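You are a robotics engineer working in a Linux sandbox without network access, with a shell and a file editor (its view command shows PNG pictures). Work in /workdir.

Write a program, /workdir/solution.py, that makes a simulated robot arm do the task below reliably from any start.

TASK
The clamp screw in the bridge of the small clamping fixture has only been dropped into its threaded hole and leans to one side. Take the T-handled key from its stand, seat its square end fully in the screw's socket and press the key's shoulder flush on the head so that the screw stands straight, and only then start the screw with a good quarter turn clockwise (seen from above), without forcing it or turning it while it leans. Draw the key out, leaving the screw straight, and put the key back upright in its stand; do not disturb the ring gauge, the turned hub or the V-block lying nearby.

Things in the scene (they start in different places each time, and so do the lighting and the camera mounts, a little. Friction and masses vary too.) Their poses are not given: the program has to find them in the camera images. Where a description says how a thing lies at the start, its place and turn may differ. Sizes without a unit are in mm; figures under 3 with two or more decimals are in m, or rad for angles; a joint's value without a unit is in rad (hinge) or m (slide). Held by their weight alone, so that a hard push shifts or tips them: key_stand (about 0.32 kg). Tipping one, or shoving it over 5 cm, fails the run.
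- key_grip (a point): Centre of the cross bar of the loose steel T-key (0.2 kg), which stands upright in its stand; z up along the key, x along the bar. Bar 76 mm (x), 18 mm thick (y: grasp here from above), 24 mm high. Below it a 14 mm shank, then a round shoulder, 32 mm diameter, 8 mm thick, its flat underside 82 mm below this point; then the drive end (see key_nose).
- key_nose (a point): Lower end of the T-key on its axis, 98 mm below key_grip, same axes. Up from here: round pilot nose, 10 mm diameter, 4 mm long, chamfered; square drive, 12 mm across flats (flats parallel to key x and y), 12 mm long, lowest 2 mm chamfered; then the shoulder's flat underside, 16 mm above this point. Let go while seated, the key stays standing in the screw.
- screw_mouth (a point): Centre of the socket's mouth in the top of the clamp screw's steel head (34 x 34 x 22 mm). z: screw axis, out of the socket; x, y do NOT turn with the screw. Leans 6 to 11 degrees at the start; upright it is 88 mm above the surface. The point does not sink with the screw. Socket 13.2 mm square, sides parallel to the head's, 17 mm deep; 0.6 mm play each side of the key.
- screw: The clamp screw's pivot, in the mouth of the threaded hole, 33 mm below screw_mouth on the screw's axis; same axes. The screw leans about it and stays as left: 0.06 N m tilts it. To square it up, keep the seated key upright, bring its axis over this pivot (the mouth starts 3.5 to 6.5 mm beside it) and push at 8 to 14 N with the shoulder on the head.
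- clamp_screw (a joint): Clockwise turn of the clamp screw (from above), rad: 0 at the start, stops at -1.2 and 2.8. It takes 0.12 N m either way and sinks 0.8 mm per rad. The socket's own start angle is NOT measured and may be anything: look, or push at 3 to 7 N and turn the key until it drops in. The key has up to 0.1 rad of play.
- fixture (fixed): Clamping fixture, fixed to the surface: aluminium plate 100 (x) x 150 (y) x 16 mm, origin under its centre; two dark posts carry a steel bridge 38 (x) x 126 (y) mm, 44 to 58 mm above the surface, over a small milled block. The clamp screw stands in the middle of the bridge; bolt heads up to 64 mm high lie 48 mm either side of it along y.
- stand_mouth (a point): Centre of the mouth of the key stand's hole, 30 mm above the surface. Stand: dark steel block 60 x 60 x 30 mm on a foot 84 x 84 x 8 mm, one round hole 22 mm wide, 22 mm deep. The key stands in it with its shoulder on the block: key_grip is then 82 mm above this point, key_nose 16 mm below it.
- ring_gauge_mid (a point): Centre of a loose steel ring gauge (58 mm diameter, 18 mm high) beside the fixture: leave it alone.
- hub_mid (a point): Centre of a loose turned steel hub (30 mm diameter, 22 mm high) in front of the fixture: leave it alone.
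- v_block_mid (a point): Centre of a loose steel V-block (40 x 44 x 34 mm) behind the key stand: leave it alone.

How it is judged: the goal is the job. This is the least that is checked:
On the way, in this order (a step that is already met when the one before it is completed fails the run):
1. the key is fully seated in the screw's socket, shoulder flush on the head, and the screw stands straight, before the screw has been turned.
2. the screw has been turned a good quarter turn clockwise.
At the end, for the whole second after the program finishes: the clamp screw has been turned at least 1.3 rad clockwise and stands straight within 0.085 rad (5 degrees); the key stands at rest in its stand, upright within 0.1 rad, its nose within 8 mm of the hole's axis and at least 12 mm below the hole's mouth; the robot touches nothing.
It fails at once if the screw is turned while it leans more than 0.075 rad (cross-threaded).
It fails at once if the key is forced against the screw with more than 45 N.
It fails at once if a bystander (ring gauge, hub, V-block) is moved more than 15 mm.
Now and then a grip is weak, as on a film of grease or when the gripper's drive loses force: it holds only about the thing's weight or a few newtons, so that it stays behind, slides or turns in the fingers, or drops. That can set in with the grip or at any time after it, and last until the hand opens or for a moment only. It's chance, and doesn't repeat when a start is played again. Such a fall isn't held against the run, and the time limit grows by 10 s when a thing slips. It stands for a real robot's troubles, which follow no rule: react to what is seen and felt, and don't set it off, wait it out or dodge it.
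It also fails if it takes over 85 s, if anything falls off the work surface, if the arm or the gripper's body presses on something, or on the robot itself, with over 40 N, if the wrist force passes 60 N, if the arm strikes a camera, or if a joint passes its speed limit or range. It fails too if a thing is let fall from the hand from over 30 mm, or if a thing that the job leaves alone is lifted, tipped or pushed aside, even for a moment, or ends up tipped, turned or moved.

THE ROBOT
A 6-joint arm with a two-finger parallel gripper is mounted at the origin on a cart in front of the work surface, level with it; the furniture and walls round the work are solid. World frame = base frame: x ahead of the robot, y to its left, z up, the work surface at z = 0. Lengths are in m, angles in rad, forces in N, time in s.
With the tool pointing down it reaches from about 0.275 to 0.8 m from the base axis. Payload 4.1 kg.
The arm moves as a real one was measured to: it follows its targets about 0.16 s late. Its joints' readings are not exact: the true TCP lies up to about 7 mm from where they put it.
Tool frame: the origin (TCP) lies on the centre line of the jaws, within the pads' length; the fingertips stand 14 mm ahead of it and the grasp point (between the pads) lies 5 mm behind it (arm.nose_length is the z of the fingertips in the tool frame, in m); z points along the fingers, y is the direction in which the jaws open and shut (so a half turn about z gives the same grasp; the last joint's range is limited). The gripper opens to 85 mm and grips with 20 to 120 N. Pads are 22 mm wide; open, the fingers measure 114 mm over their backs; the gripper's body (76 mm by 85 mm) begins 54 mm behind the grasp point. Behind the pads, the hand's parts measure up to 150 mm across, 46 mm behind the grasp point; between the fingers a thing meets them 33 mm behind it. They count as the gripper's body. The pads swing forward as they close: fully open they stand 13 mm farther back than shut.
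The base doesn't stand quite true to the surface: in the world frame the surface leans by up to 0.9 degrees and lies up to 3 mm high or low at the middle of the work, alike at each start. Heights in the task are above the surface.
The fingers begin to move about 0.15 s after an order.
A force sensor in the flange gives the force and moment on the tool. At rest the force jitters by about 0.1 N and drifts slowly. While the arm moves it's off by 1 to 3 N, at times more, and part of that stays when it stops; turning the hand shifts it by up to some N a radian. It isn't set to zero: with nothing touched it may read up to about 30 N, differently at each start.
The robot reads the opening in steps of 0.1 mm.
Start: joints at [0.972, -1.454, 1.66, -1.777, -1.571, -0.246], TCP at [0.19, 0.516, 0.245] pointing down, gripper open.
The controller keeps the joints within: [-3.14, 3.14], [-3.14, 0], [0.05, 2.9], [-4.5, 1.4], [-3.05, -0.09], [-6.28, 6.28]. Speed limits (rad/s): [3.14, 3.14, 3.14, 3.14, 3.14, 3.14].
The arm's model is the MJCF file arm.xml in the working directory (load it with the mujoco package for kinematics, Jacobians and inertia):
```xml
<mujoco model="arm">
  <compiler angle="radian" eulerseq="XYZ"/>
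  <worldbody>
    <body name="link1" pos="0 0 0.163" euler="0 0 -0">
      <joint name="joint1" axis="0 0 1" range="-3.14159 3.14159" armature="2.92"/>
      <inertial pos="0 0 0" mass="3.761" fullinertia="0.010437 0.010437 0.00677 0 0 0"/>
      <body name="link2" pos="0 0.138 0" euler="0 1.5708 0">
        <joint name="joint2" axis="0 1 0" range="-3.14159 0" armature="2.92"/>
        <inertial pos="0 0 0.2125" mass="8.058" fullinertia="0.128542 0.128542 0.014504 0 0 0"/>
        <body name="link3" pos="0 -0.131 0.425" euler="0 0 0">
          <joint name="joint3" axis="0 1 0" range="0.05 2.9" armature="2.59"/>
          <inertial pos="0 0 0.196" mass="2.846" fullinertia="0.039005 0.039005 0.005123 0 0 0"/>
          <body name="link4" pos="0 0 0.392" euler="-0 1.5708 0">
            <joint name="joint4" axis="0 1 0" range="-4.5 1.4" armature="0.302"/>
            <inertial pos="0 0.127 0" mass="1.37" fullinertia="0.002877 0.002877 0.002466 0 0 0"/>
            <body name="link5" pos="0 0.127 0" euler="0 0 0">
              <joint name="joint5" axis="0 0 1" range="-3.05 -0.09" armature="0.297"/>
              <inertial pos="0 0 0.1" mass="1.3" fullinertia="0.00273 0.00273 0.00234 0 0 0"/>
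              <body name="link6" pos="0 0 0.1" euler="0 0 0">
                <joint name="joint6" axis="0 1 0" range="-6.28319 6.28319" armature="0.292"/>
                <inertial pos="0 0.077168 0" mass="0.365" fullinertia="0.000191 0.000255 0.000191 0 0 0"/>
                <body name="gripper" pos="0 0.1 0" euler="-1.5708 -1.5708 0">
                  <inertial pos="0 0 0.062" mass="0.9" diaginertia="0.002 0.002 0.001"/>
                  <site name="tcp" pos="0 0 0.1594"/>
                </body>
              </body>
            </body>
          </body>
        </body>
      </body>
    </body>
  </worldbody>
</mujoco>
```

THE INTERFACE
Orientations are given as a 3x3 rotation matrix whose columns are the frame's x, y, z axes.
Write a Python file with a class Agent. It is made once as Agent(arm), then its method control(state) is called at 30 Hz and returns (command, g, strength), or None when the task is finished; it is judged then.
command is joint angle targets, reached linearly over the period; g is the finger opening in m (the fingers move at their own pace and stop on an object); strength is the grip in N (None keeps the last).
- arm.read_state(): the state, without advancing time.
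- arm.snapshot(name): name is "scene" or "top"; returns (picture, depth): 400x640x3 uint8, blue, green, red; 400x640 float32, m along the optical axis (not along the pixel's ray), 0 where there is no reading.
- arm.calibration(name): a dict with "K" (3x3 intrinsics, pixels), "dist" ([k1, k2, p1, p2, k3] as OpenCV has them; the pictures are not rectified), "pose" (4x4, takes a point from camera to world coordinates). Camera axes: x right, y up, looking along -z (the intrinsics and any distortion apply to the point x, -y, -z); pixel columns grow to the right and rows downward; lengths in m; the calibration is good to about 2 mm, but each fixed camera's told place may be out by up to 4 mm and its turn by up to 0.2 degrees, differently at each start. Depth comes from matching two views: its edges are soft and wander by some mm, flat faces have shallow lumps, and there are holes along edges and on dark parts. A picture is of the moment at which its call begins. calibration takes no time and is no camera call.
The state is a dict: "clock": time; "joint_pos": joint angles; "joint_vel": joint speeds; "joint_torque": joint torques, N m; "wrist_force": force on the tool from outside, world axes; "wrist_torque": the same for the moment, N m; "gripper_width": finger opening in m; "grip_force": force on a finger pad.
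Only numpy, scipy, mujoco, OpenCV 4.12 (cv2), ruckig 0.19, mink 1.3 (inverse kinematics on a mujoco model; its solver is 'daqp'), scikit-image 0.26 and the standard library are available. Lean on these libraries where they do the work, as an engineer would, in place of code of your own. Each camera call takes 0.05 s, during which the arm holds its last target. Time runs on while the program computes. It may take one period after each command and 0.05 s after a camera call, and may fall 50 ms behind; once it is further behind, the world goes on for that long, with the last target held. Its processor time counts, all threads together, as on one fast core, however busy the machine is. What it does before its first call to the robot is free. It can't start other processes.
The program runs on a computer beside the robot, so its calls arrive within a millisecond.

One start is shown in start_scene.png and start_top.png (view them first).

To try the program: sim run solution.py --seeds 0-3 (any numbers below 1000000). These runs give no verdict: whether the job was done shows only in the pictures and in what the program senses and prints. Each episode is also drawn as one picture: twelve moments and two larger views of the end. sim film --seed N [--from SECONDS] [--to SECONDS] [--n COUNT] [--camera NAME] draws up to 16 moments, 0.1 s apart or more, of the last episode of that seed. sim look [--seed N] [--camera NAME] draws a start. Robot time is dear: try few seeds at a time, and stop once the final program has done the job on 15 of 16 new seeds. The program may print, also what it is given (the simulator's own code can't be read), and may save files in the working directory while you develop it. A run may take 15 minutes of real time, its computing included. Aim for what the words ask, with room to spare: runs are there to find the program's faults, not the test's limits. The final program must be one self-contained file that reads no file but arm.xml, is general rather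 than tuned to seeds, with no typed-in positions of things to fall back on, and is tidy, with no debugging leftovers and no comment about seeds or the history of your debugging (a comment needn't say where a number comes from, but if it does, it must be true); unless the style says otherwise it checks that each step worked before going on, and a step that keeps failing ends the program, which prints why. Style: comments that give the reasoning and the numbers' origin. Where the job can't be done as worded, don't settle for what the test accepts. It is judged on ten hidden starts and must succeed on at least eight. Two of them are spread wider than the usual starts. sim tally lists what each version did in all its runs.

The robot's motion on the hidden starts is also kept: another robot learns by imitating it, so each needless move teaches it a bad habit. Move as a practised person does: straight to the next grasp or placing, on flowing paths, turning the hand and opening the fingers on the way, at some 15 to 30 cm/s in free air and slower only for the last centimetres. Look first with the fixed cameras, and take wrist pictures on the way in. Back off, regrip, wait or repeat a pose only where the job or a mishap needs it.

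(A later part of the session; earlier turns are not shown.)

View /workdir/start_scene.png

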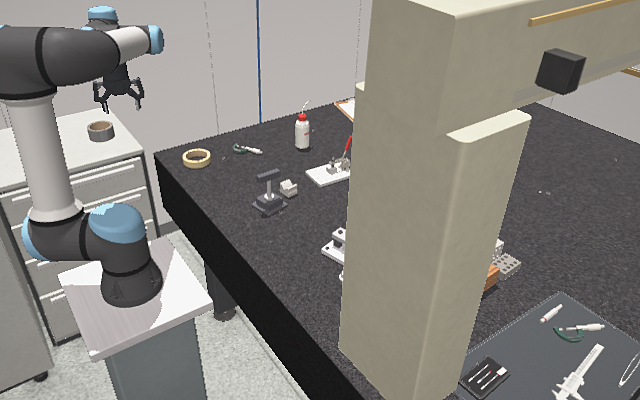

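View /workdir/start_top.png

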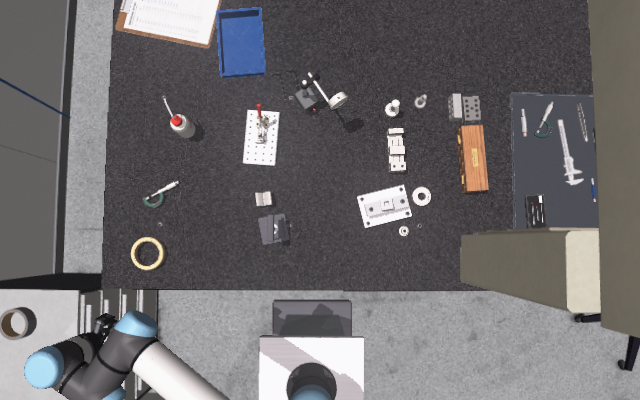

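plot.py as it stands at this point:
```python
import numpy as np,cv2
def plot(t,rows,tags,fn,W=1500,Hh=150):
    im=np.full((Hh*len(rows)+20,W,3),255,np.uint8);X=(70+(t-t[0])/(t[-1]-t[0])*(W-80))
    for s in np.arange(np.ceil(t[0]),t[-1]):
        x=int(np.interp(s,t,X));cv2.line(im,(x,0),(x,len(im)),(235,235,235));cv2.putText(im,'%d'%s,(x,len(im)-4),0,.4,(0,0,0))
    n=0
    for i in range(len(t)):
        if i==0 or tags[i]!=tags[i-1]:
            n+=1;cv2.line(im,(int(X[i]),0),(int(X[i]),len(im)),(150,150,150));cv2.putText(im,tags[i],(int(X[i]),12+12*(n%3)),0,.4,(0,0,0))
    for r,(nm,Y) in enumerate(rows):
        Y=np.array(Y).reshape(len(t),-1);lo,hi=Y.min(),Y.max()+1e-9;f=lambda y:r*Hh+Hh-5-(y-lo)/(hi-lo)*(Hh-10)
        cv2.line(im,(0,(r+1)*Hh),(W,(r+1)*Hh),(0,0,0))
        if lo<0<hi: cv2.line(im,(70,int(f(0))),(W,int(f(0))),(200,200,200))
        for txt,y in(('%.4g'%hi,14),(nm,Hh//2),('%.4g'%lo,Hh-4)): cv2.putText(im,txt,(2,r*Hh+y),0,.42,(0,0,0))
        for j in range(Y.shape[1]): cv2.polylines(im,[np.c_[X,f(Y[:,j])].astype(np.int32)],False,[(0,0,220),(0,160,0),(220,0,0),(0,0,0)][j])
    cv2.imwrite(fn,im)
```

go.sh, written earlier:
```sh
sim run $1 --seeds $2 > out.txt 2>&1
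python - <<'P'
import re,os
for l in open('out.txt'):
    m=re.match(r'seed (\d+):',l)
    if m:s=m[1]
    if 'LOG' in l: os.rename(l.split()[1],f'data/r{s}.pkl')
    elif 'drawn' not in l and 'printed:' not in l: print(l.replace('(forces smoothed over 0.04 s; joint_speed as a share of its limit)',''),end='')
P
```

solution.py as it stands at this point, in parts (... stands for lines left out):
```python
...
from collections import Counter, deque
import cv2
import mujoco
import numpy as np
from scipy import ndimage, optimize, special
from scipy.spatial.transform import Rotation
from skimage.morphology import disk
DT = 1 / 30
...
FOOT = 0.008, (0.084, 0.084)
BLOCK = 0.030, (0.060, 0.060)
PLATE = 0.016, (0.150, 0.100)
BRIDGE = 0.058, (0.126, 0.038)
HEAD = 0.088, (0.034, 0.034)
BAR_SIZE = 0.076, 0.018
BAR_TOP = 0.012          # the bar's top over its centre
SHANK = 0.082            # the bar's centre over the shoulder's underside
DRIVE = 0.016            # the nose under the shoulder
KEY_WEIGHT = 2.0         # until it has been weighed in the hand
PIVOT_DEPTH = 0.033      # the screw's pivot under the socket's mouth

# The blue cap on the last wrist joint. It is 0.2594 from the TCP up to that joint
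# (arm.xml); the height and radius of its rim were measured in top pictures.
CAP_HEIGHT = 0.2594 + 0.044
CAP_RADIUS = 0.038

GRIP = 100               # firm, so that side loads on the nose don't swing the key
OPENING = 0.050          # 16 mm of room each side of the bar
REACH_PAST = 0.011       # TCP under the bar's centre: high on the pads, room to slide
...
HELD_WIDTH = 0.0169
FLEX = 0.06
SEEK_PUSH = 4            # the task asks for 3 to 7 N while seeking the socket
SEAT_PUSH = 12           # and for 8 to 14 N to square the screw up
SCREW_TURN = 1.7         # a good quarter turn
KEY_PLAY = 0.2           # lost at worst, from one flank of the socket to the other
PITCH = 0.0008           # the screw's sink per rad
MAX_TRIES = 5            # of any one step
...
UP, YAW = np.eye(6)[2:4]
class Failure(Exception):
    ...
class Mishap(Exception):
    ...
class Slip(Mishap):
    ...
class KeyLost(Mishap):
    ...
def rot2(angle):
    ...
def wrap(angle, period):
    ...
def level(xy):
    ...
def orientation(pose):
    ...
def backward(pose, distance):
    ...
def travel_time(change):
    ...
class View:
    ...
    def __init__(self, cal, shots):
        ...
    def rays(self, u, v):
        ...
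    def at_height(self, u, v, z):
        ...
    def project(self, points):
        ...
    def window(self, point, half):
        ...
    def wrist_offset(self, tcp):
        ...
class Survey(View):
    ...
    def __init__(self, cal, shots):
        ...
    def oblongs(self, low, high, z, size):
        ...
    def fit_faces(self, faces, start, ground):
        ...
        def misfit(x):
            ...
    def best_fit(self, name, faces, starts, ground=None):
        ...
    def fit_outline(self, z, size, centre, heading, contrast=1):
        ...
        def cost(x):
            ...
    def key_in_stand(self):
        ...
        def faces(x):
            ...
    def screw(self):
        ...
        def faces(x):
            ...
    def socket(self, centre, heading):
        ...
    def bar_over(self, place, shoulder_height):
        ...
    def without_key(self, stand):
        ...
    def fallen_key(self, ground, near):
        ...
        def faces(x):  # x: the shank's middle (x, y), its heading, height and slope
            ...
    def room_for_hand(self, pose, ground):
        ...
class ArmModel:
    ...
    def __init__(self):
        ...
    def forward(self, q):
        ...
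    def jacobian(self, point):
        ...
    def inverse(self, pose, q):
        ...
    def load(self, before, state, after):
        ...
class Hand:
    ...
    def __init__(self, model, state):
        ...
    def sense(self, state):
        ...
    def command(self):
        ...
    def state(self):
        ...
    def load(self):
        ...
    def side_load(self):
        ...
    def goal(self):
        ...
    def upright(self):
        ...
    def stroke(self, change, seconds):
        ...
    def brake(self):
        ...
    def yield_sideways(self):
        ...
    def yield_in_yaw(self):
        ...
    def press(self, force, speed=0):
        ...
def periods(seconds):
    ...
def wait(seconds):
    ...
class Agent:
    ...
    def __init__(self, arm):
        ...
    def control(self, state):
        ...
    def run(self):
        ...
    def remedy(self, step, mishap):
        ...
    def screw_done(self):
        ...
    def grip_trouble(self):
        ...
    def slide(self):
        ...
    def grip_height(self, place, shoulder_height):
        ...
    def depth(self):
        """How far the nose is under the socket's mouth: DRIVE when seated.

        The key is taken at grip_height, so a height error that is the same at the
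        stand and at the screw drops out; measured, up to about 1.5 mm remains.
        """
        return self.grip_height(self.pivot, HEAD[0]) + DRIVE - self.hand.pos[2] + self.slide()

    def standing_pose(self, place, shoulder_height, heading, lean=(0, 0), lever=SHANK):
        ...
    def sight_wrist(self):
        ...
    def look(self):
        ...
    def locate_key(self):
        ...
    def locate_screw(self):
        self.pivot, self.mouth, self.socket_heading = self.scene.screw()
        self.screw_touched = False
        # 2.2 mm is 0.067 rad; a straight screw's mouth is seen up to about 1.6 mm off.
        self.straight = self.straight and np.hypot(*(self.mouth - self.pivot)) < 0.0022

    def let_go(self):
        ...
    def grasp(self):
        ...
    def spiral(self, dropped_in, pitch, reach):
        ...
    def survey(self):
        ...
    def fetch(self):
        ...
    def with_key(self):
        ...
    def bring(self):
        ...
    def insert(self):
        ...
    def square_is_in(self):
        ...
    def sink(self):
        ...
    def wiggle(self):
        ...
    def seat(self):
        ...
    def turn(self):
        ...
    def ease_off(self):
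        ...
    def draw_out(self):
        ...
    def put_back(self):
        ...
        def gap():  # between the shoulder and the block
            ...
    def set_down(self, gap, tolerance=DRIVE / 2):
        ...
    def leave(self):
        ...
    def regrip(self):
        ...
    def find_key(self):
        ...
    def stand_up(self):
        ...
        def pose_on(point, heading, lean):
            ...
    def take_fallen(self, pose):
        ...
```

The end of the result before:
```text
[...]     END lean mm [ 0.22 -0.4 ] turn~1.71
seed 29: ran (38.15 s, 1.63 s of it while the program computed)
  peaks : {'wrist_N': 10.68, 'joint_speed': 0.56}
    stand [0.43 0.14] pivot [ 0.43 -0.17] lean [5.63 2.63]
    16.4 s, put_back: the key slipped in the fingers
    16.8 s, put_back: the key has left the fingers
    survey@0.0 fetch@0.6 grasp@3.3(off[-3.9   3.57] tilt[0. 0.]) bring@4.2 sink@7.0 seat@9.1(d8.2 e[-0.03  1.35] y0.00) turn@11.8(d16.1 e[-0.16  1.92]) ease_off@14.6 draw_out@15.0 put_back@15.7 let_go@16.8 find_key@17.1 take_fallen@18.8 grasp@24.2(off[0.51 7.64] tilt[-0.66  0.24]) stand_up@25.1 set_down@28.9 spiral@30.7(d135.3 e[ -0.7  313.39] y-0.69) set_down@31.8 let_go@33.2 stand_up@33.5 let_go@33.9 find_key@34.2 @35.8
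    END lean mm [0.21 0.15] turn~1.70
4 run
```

```bash
cd /workdir; cat ed.py - > ed1.py <<'E'
R('''        if step == self.turn:
            return self.regrip
''','''        if step in (self.turn, self.ease_off):
            return self.regrip if isinstance(mishap, Slip) else self.find_key
''')
B("            # The screw leaning by 0.05","            if swept > KEY_PLAY",'''            rise = hand.pos[2] - start_z + PITCH * swept
            if rise > 0.0008:  # as the shoulder's edge would on a lean of 0.05 rad
                raise Mishap("the shoulder has lifted off the head")
            if rise < -0.0008 or hand.load[2] < SEAT_PUSH / 2:
                raise Slip("the fingers slide down the key")
''')
R('KeyLost("the key turned without','Mishap("the key turned without')
R("force < GRIP / 2","force < FIRM");R('> GRIP / 2','> FIRM')
R("OPENING = 0.050 ","FIRM = 0.8 * GRIP        # a sound grip was measured to read 87 to 103 N\nOPENING = 0.050 ")
open('solution.py','w').write(s)
E
python ed1.py; cat solution.py wrap.py > t.py; bash go.sh t.py 1000-1007
```

```text
seed 1000: ran (22.94 s, 0.61 s of it while the program computed)
  peaks : {'wrist_N': 11.66, 'joint_speed': 0.41}
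    stand [0.42 0.11] pivot [ 0.46 -0.24] lean [0.12 3.97]
    survey@0.0 fetch@0.6 grasp@3.4(off[0.3  2.72] tilt[0. 0.]) bring@4.2 sink@7.3 seat@9.3(d8.2 e[-0.16  0.05] y0.00) turn@11.8(d15.4 e[-0.15 -0.78]) ease_off@14.6 draw_out@15.0 put_back@15.7 set_down@17.9 let_go@20.0 leave@20.3(-0.0) @21.1
    END lean mm [ 0.63 -0.84] turn~1.73
seed 1001: ran (22.72 s, 0.58 s of it while the program computed)
  peaks : {'wrist_N': 12.27, 'joint_speed': 0.41}
    stand [0.43 0.11] pivot [ 0.44 -0.26] lean [-2.12  2.86]
    survey@0.0 fetch@0.6 grasp@3.3(off[-0.67 -1.74] tilt[0. 0.]) bring@4.2 sink@7.3 seat@9.4(d8.2 e[-0.06  0.48] y-0.00) turn@11.5(d16.1 e[-0.04  0.84]) ease_off@14.3 draw_out@14.7 put_back@15.4 set_down@17.7 let_go@19.8 leave@20.1(0.1) @20.9
    END lean mm [-0.66  0.56] turn~1.75
seed 1002: ran (23.24 s, 0.68 s of it while the program computed)
  peaks : {'wrist_N': 11.59, 'joint_speed': 0.72}
    stand [0.44 0.25] pivot [ 0.49 -0.16] lean [2.85 3.91]
    survey@0.0 fetch@0.6 grasp@3.0(off[-2.2  0.9] tilt[0. 0.]) bring@3.9 sink@7.1 seat@9.1(d8.0 e[-0.45  0.67] y0.00) turn@11.8(d16.6 e[-0.09  0.77]) ease_off@14.6 draw_out@15.0 put_back@15.7 set_down@18.1 let_go@20.2 leave@20.5(0.1) @21.4
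    END lean mm [ 0.82 -0.68] turn~1.71
seed 1003: ran (23.12 s, 0.58 s of it while the program computed)
  peaks : {'wrist_N': 11.1, 'joint_speed': 0.41}
    stand [0.49 0.23] pivot [ 0.53 -0.08] lean [1.7  4.71]
    survey@0.0 fetch@0.6 grasp@3.1(off[-1.81  4.59] tilt[0. 0.]) bring@4.0 sink@6.9 seat@9.2(d8.1 e[-1.81 -0.21] y-0.00) turn@12.1(d15.9 e[-3.33 -0.03]) ease_off@14.9 draw_out@15.3 put_back@16.0 set_down@18.0 let_go@20.1 leave@20.4(-0.1) @21.3
    END lean mm [0.33 0.44] turn~1.69
seed 1004: ran (24.13 s, 0.6 s of it while the program computed)
  peaks : {'wrist_N': 11.05, 'joint_speed': 0.41}
    stand [0.4  0.32] pivot [ 0.49 -0.18] lean [3.65 3.27]
    survey@0.0 fetch@0.6 grasp@2.8(off[-2.82 -2.33] tilt[0. 0.]) bring@3.7 sink@7.2 seat@9.2(d8.0 e[-0.26  1.26] y0.00) turn@12.5(d16.8 e[-0.76  1.38]) ease_off@15.3 draw_out@15.7 put_back@16.4 set_down@19.1 let_go@21.2 leave@21.5(0.0) @22.4
    END lean mm [ 1.01 -0.56] turn~1.75
seed 1005: ran (23.01 s, 0.61 s of it while the program computed)
  peaks : {'wrist_N': 10.71, 'joint_speed': 0.67}
    stand [0.5 0.2] pivot [ 0.42 -0.05] lean [3.18 4.77]
    survey@0.0 fetch@0.6 grasp@3.3(off[-5.17 -1.46] tilt[0. 0.]) bring@4.2 sink@6.9 seat@9.0(d8.2 e[-0.26  0.58] y0.00) turn@12.2(d16.9 e[-1.01  0.71]) ease_off@15.0 draw_out@15.4 put_back@16.1 set_down@18.0 let_go@20.1 leave@20.4(0.0) @21.2
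    END lean mm [0.19 0.23] turn~1.73
seed 1006: ran (22.49 s, 0.56 s of it while the program computed)
  peaks : {'wrist_N': 11.47, 'joint_speed': 0.41}
    stand [0.48 0.11] pivot [ 0.44 -0.16] lean [-0.89  4.26]
    survey@0.0 fetch@0.6 grasp@3.4(off[-2.69  3.66] tilt[0. 0.]) bring@4.3 sink@7.1 seat@9.3(d8.2 e[0.09 0.99] y0.00) turn@11.6(d16.5 e[-0.12  1.68]) ease_off@14.4 draw_out@14.8 put_back@15.5 set_down@17.5 let_go@19.6 leave@19.9(0.1) @20.7
    END lean mm [-0.01 -0.46] turn~1.70
seed 1007: ran (22.97 s, 0.6 s of it while the program computed)
  peaks : {'wrist_N': 11.53, 'joint_speed': 0.41}
    stand [0.43 0.21] pivot [ 0.6  -0.04] lean [5.11 2.56]
    survey@0.0 fetch@0.6 grasp@3.1(off[-2.12  0.73] tilt[0. 0.]) bring@4.0 sink@6.9 seat@8.9(d8.1 e[-1.41  0.06] y0.00) turn@12.0(d16.3 e[-2.1   0.15]) ease_off@14.8 draw_out@15.2 put_back@15.9 set_down@18.0 let_go@20.0 leave@20.3(0.1) @21.2
    END lean mm [ 0.84 -0.25] turn~1.71
8 run
```

```bash
cd /workdir; bash go.sh t.py 1008-1015; cat > v12.py <<'E'
from solution import *
import pickle
from plot import plot
T=[]
for i in range(1000,1016):
    log,sh=pickle.load(open(f'data/r{i}.pkl','rb'))
    S=Survey(sh[0][2],[s[3] for s in sh[:4]]);st,_=S.key_in_stand()
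    V=View(sh[-1][2],[sh[-1][3]]);u,v=V.window([*st,.07],36)
    a=cv2.resize(np.clip(V.colour[v,u]*1.6,0,255).astype(np.uint8),(190,190),interpolation=cv2.INTER_CUBIC)
    g0,g1=[cv2.cvtColor(s[3][0],6)[140:290,160:460] for s in(sh[0],sh[-2])]
    T.append(np.hstack([a,cv2.resize(np.dstack([g1,g1,g0]),(380,190))]))
T+=[T[0]*0]*2
cv2.imwrite('pics/a.png',np.vstack([np.hstack(T[i:i+3]) for i in range(0,18,3)]))
G=lambda k:np.array([l[k] for l in log]);t=G('clock');P=G('pos')
plot(t,[('speed',np.linalg.norm(np.gradient(P,t,axis=0),axis=1)),('z',P[:,2]),('F',np.clip(G('load')[:,:3],-5,20))],G('tag'),'pics/b.png',1200,130)
E
python v12.py
```

View /workdir/pics/a.png

View /workdir/pics/b.png

```text
seed 1008: ran (22.81 s, 0.71 s of it while the program computed)
  peaks : {'wrist_N': 11.97, 'joint_speed': 0.6}
    stand [0.46 0.13] pivot [ 0.44 -0.22] lean [-4.16  2.04]
    survey@0.0 fetch@0.6 grasp@3.4(off[2.55 1.96] tilt[0. 0.]) bring@4.3 sink@7.3 seat@9.3(d8.0 e[-0.37  0.87] y0.00) turn@11.6(d16.6 e[-1.33  1.29]) ease_off@14.4 draw_out@14.8 put_back@15.5 set_down@17.7 let_go@19.8 leave@20.1(0.1) @21.0
    END lean mm [ 0.56 -0.03] turn~1.73
seed 1009: ran (24.24 s, 0.61 s of it while the program computed)
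  peaks : {'wrist_N': 10.89, 'joint_speed': 0.66}
    stand [0.49 0.29] pivot [ 0.58 -0.07] lean [5.37 3.14]
    survey@0.0 fetch@0.6 grasp@3.0(off[-2.73 -0.22] tilt[0. 0.]) bring@3.9 sink@7.0 seat@9.3(d8.0 e[-1.32  1.  ] y0.00) turn@13.0(d16.7 e[-2.96  1.07]) ease_off@15.8 draw_out@16.2 put_back@16.9 set_down@19.2 let_go@21.3 leave@21.6(-0.0) @22.4
    END lean mm [0.84 0.03] turn~1.71
seed 1010: ran (32.99 s, 0.64 s of it while the program computed)
  peaks : {'wrist_N': 12.06, 'joint_speed': 0.41}
    stand [0.6  0.27] pivot [ 0.48 -0.09] lean [-2.64  3.66]
    6.4 s, bring: the key slipped in the fingers
    12.7 s, grasp: no firm hold, gripping again
    survey@0.0 fetch@0.6 grasp@3.4(off[-6.45  4.53] tilt[0. 0.]) bring@4.3 put_back@6.4 set_down@8.9 let_go@11.2 regrip@11.5 grasp@11.8(off[-5.47  2.83] tilt[0. 0.]) let_go@12.7 grasp@13.0(off[-5.47  2.83] tilt[0. 0.]) bring@13.9 sink@17.0 seat@19.2(d8.1 e[-0.05  1.46] y0.00) turn@21.7(d17.8 e[0.99 2.77]) ease_off@24.5 draw_out@24.9 put_back@25.6 set_down@27.9 let_go@30.0 leave@30.3(-0.1) @31.2
    END lean mm [-0.3   0.05] turn~1.81
seed 1011: ran (22.88 s, 0.58 s of it while the program computed)
  peaks : {'wrist_N': 10.78, 'joint_speed': 0.42}
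    stand [0.43 0.12] pivot [ 0.43 -0.19] lean [3.59 2.7 ]
    survey@0.0 fetch@0.6 grasp@3.3(off[3.6 2.4] tilt[0. 0.]) bring@4.2 sink@7.1 seat@9.2(d8.1 e[-0.71  1.73] y0.00) turn@11.9(d15.9 e[-0.71  2.24]) ease_off@14.7 draw_out@15.1 put_back@15.8 set_down@17.9 let_go@19.9 leave@20.2(0.1) @21.1
    END lean mm [-0.24 -0.19] turn~1.77
seed 1012: ran (24.77 s, 0.57 s of it while the program computed)
  peaks : {'wrist_N': 11.34, 'joint_speed': 0.61}
    stand [0.49 0.31] pivot [ 0.53 -0.06] lean [-2.87  3.5 ]
    3.9 s, grasp: no firm hold, gripping again
    5.1 s, grasp: no firm hold, gripping again
    survey@0.0 fetch@0.6 grasp@3.0(off[1.64 3.11] tilt[0. 0.]) let_go@3.9 grasp@4.2(off[1.64 3.11] tilt[0. 0.]) let_go@5.1 grasp@5.4(off[1.64 3.11] tilt[0. 0.]) bring@6.3 sink@9.4 seat@11.4(d8.1 e[-1.28  0.09] y0.00) turn@13.6(d16.9 e[-2.3   0.73]) ease_off@16.4 draw_out@16.8 put_back@17.5 set_down@19.8 let_go@21.8 leave@22.1(0.1) @23.0
    END lean mm [-0.42  0.14] turn~1.68
seed 1013: ran (22.7 s, 0.63 s of it while the program computed)
  peaks : {'wrist_N': 10.41, 'joint_speed': 0.68}
    stand [0.43 0.04] pivot [ 0.56 -0.16] lean [5.44 2.95]
    survey@0.0 fetch@0.6 grasp@3.5(off[-1.73  3.16] tilt[0. 0.]) bring@4.4 sink@7.1 seat@9.1(d8.1 e[-0.43  0.78] y0.00) turn@11.9(d15.7 e[-0.8   0.31]) ease_off@14.7 draw_out@15.1 put_back@15.8 set_down@17.7 let_go@19.7 leave@20.0(0.2) @20.9
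    END lean mm [0.25 0.3 ] turn~1.74
seed 1014: ran (22.5 s, 0.6 s of it while the program computed)
  peaks : {'wrist_N': 11.91, 'joint_speed': 0.41}
    stand [0.49 0.18] pivot [ 0.44 -0.09] lean [-0.77  3.89]
    survey@0.0 fetch@0.6 grasp@3.3(off[-4.51  4.74] tilt[0. 0.]) bring@4.2 sink@6.9 seat@9.0(d8.1 e[ 0.31 -0.14] y0.00) turn@11.6(d16.1 e[ 0.94 -0.47]) ease_off@14.4 draw_out@14.8 put_back@15.5 set_down@17.5 let_go@19.6 leave@19.9(0.0) @20.7
    END lean mm [-0.08  0.12] turn~1.71
seed 1015: ran (23.47 s, 0.6 s of it while the program computed)
  peaks : {'wrist_N': 11.77, 'joint_speed': 0.41}
    stand [0.54 0.26] pivot [ 0.47 -0.19] lean [0.82 3.05]
    survey@0.0 fetch@0.6 grasp@3.2(off[-6.77  7.05] tilt[0. 0.]) bring@4.1 sink@7.5 seat@9.5(d8.0 e[-0.96  0.58] y0.00) turn@12.0(d15.6 e[-0.47  0.21]) ease_off@14.8 draw_out@15.2 put_back@15.9 set_down@18.5 let_go@20.5 leave@20.8(-0.1) @21.7
    END lean mm [ 0.65 -1.44] turn~1.74
8 run
```

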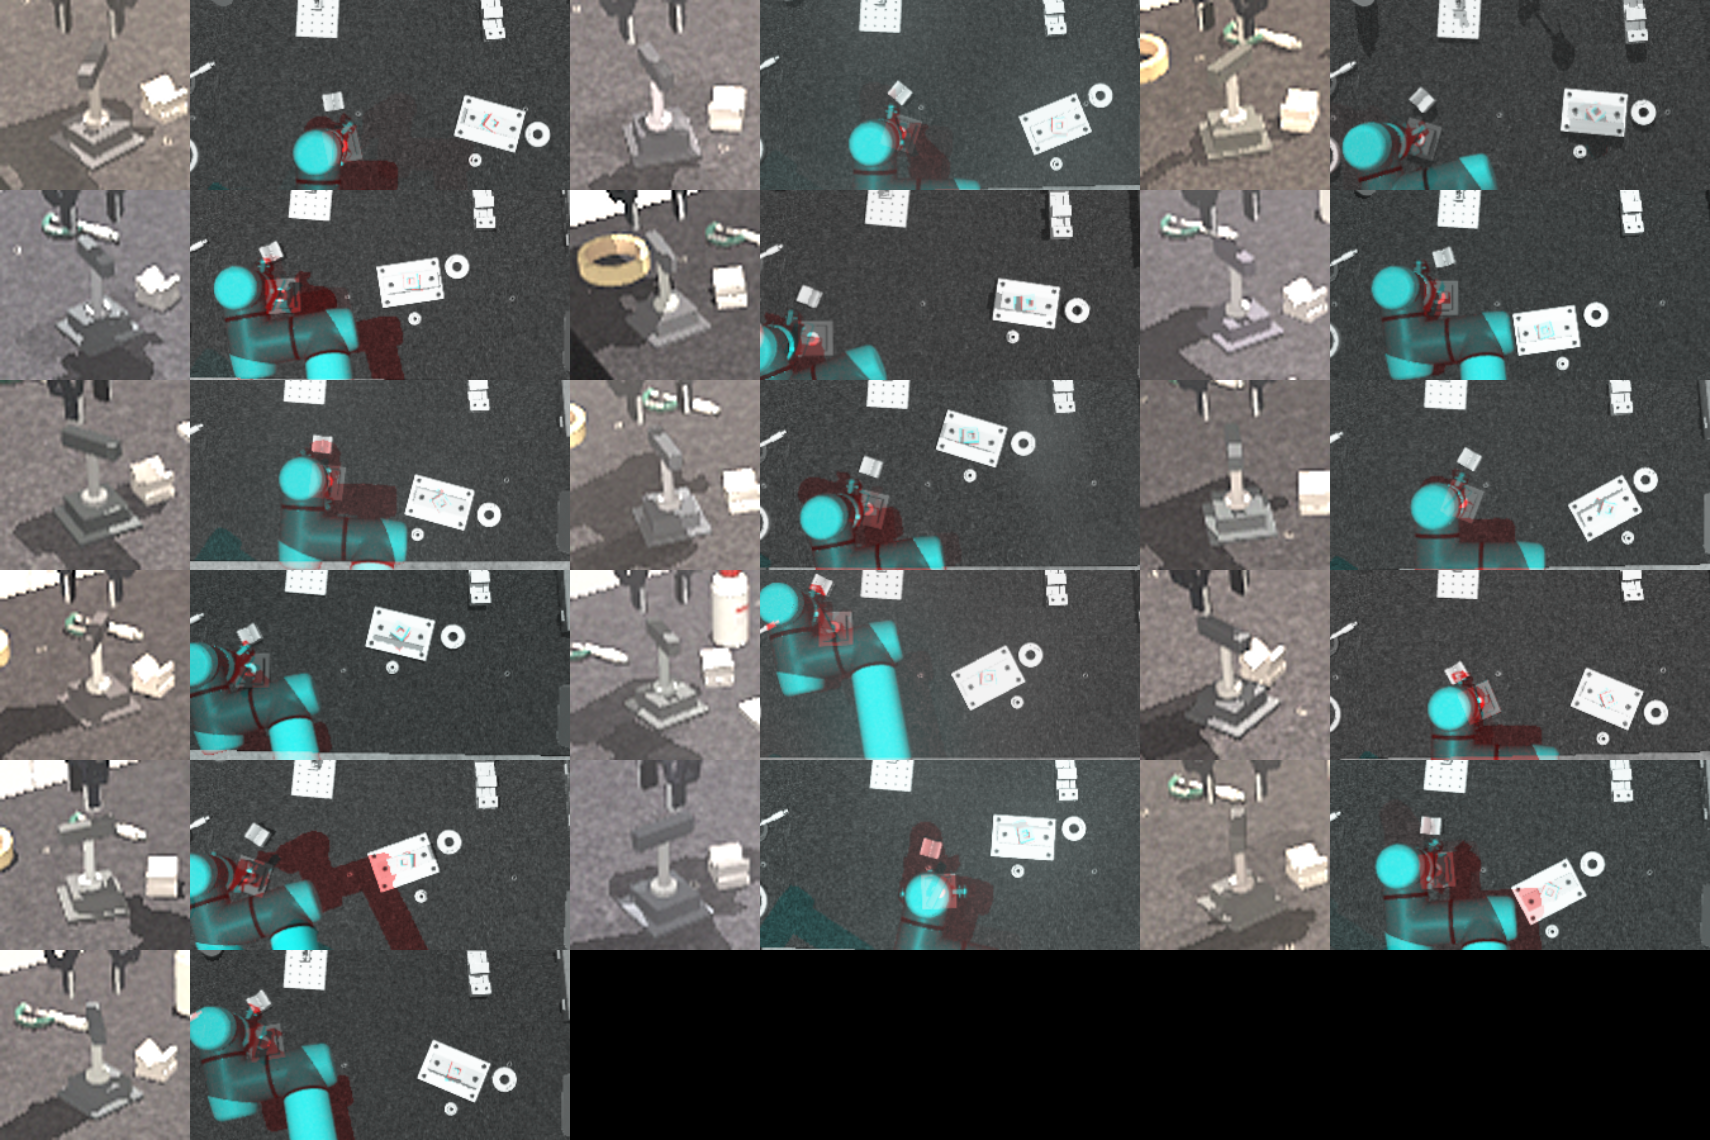

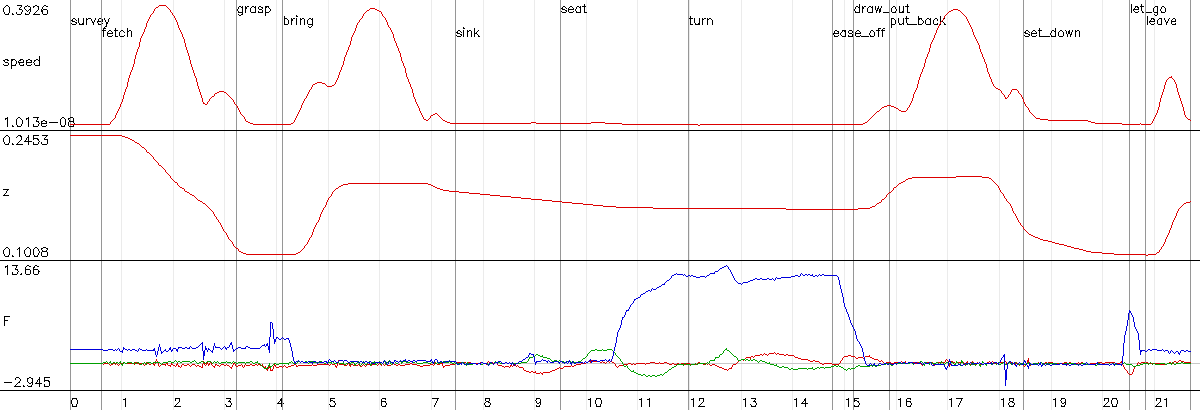

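```bash
cd /workdir; cp solution.py old.py; sed -i 's/up to about 1.5 mm remains/up to about 2 mm remains/; s/its rim were measured in top pictures/its rim were estimated from top pictures/; s/seen up to about 1.6 mm off/seen up to about 1.8 mm off/' solution.py
python -c "
import ast;print('same code as tested:',ast.dump(ast.parse(open('old.py').read().replace('about 1.5 mm remains','about 2 mm remains')))==ast.dump(ast.parse(open('solution.py').read())))
import solution;solution.Agent(None)"; grep -n -i "seed\|pickle\|open(" solution.py; mkdir -p dev; for f in *.py *.sh out.txt; do [ $f != solution.py ] && mv $f dev/; done; rm -rf __pycache__; ls; sim tally | tail -8
```

```text
same code as tested: True
arm.xml
data
dev
pics
solution.py
start_scene.png
start_top.png
version 18, t4.py: 1 runs, on seeds 25; peak wrist force 12 N, highest fall 114 mm, largest shift of a thing to be left alone 0 mm
version 19, t4.py: 1 runs, on seeds 18; peak wrist force 11 N, highest fall 60 mm, largest shift of a thing to be left alone 0 mm
version 20, t4.py: 1 runs, on seeds 20; peak wrist force 11 N, highest fall 90 mm, largest shift of a thing to be left alone 0 mm
version 21, t4.py: 1 runs, on seeds 23; peak wrist force 12 N, highest fall 1 mm, largest shift of a thing to be left alone 0 mm
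version 22, t4.py: 1 runs, on seeds 25; peak wrist force 13 N, highest fall 0 mm, largest shift of a thing to be left alone 0 mm
version 23, t4.py: 4 runs, on seeds 26-29; peak wrist force 12 N, highest fall 91 mm, largest shift of a thing to be left alone 0 mm
version 24, t.py: 16 runs, on seeds 1000-1015; peak wrist force 12 N, highest fall 0 mm, largest shift of a thing to be left alone 0 mm
The program as it stands hasn't run.
```

```bash
cd /workdir; sim run solution.py --seeds 1016; sim tally
```

```text
seed 1016: ran (22.45 s, 0.33 s of it while the program computed)
  peaks (forces smoothed over 0.04 s; joint_speed as a share of its limit): {'wrist_N': 10.83, 'joint_speed': 0.7}
seed 1016 drawn, picture: /workdir/pics/film_67_1016.png
1 run
versions 1-13: 37 runs
version 14, t4.py: 1 runs, on seeds 21; peak wrist force 11 N, highest fall 0 mm, largest shift of a thing to be left alone 0 mm
version 15, t4.py: 1 runs, on seeds 22; peak wrist force 12 N, highest fall 4 mm, largest shift of a thing to be left alone 0 mm
version 16, t4.py: 1 runs, on seeds 23; peak wrist force 12 N, highest fall 6 mm, largest shift of a thing to be left alone 0 mm
version 17, t4.py: 1 runs, on seeds 24; peak wrist force 11 N, highest fall 0 mm, largest shift of a thing to be left alone 0 mm
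version 18, t4.py: 1 runs, on seeds 25; peak wrist force 12 N, highest fall 114 mm, largest shift of a thing to be left alone 0 mm
version 19, t4.py: 1 runs, on seeds 18; peak wrist force 11 N, highest fall 60 mm, largest shift of a thing to be left alone 0 mm
version 20, t4.py: 1 runs, on seeds 20; peak wrist force 11 N, highest fall 90 mm, largest shift of a thing to be left alone 0 mm
version 21, t4.py: 1 runs, on seeds 23; peak wrist force 12 N, highest fall 1 mm, largest shift of a thing to be left alone 0 mm
version 22, t4.py: 1 runs, on seeds 25; peak wrist force 13 N, highest fall 0 mm, largest shift of a thing to be left alone 0 mm
version 23, t4.py: 4 runs, on seeds 26-29; peak wrist force 12 N, highest fall 91 mm, largest shift of a thing to be left alone 0 mm
version 24, t.py: 16 runs, on seeds 1000-1015; peak wrist force 12 N, highest fall 0 mm, largest shift of a thing to be left alone 0 mm
version 25, solution.py as it stands: 1 runs, on seeds 1016; peak wrist force 11 N, highest fall 0 mm, largest shift of a thing to be left alone 0 mm
```

View /workdir/pics/film_67_1016.png

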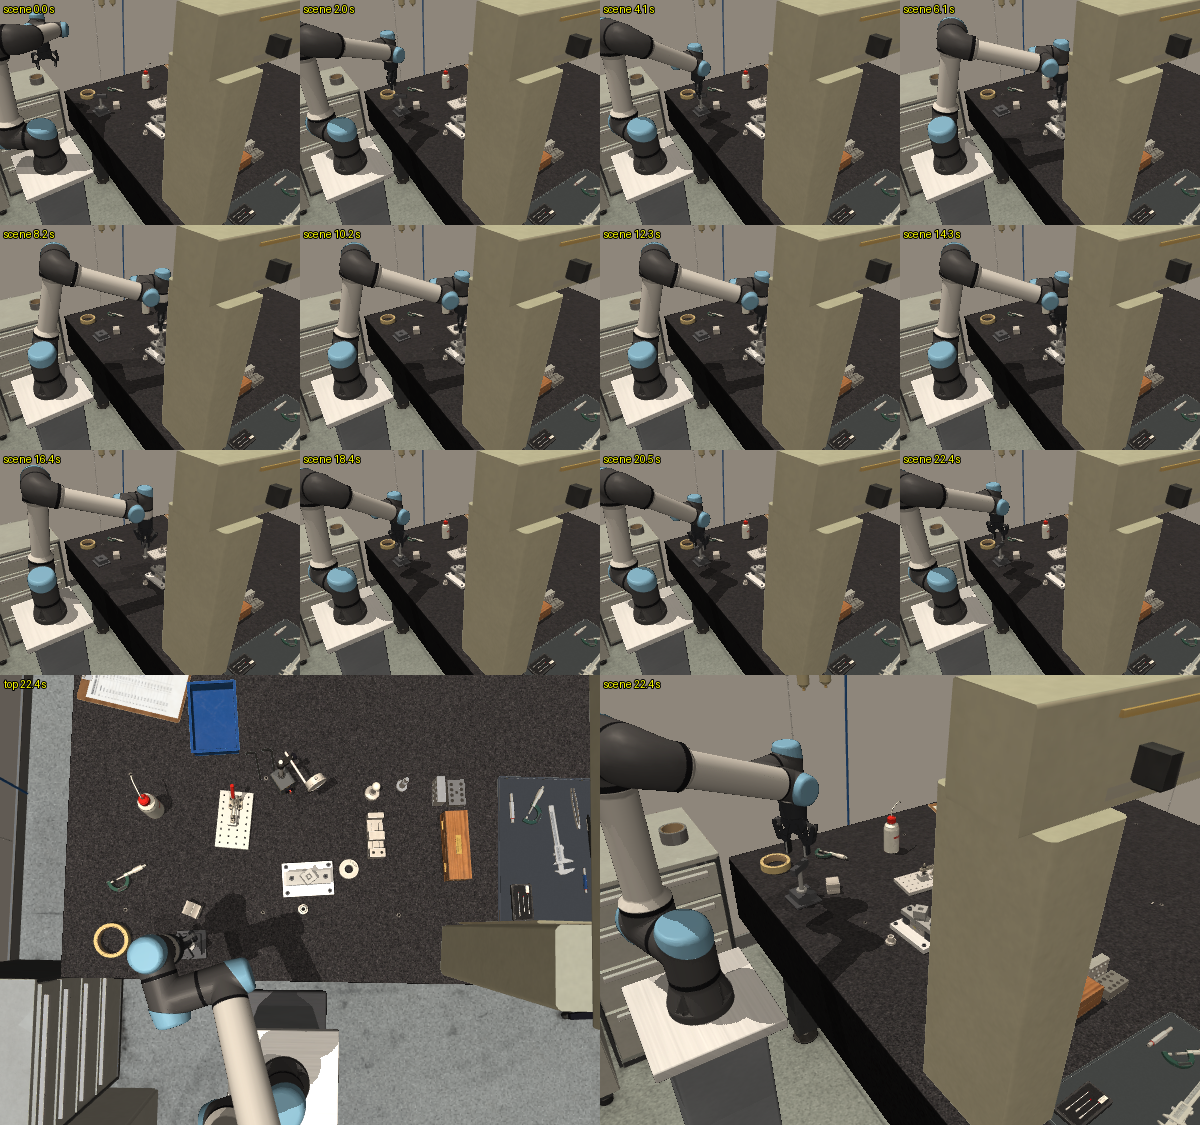

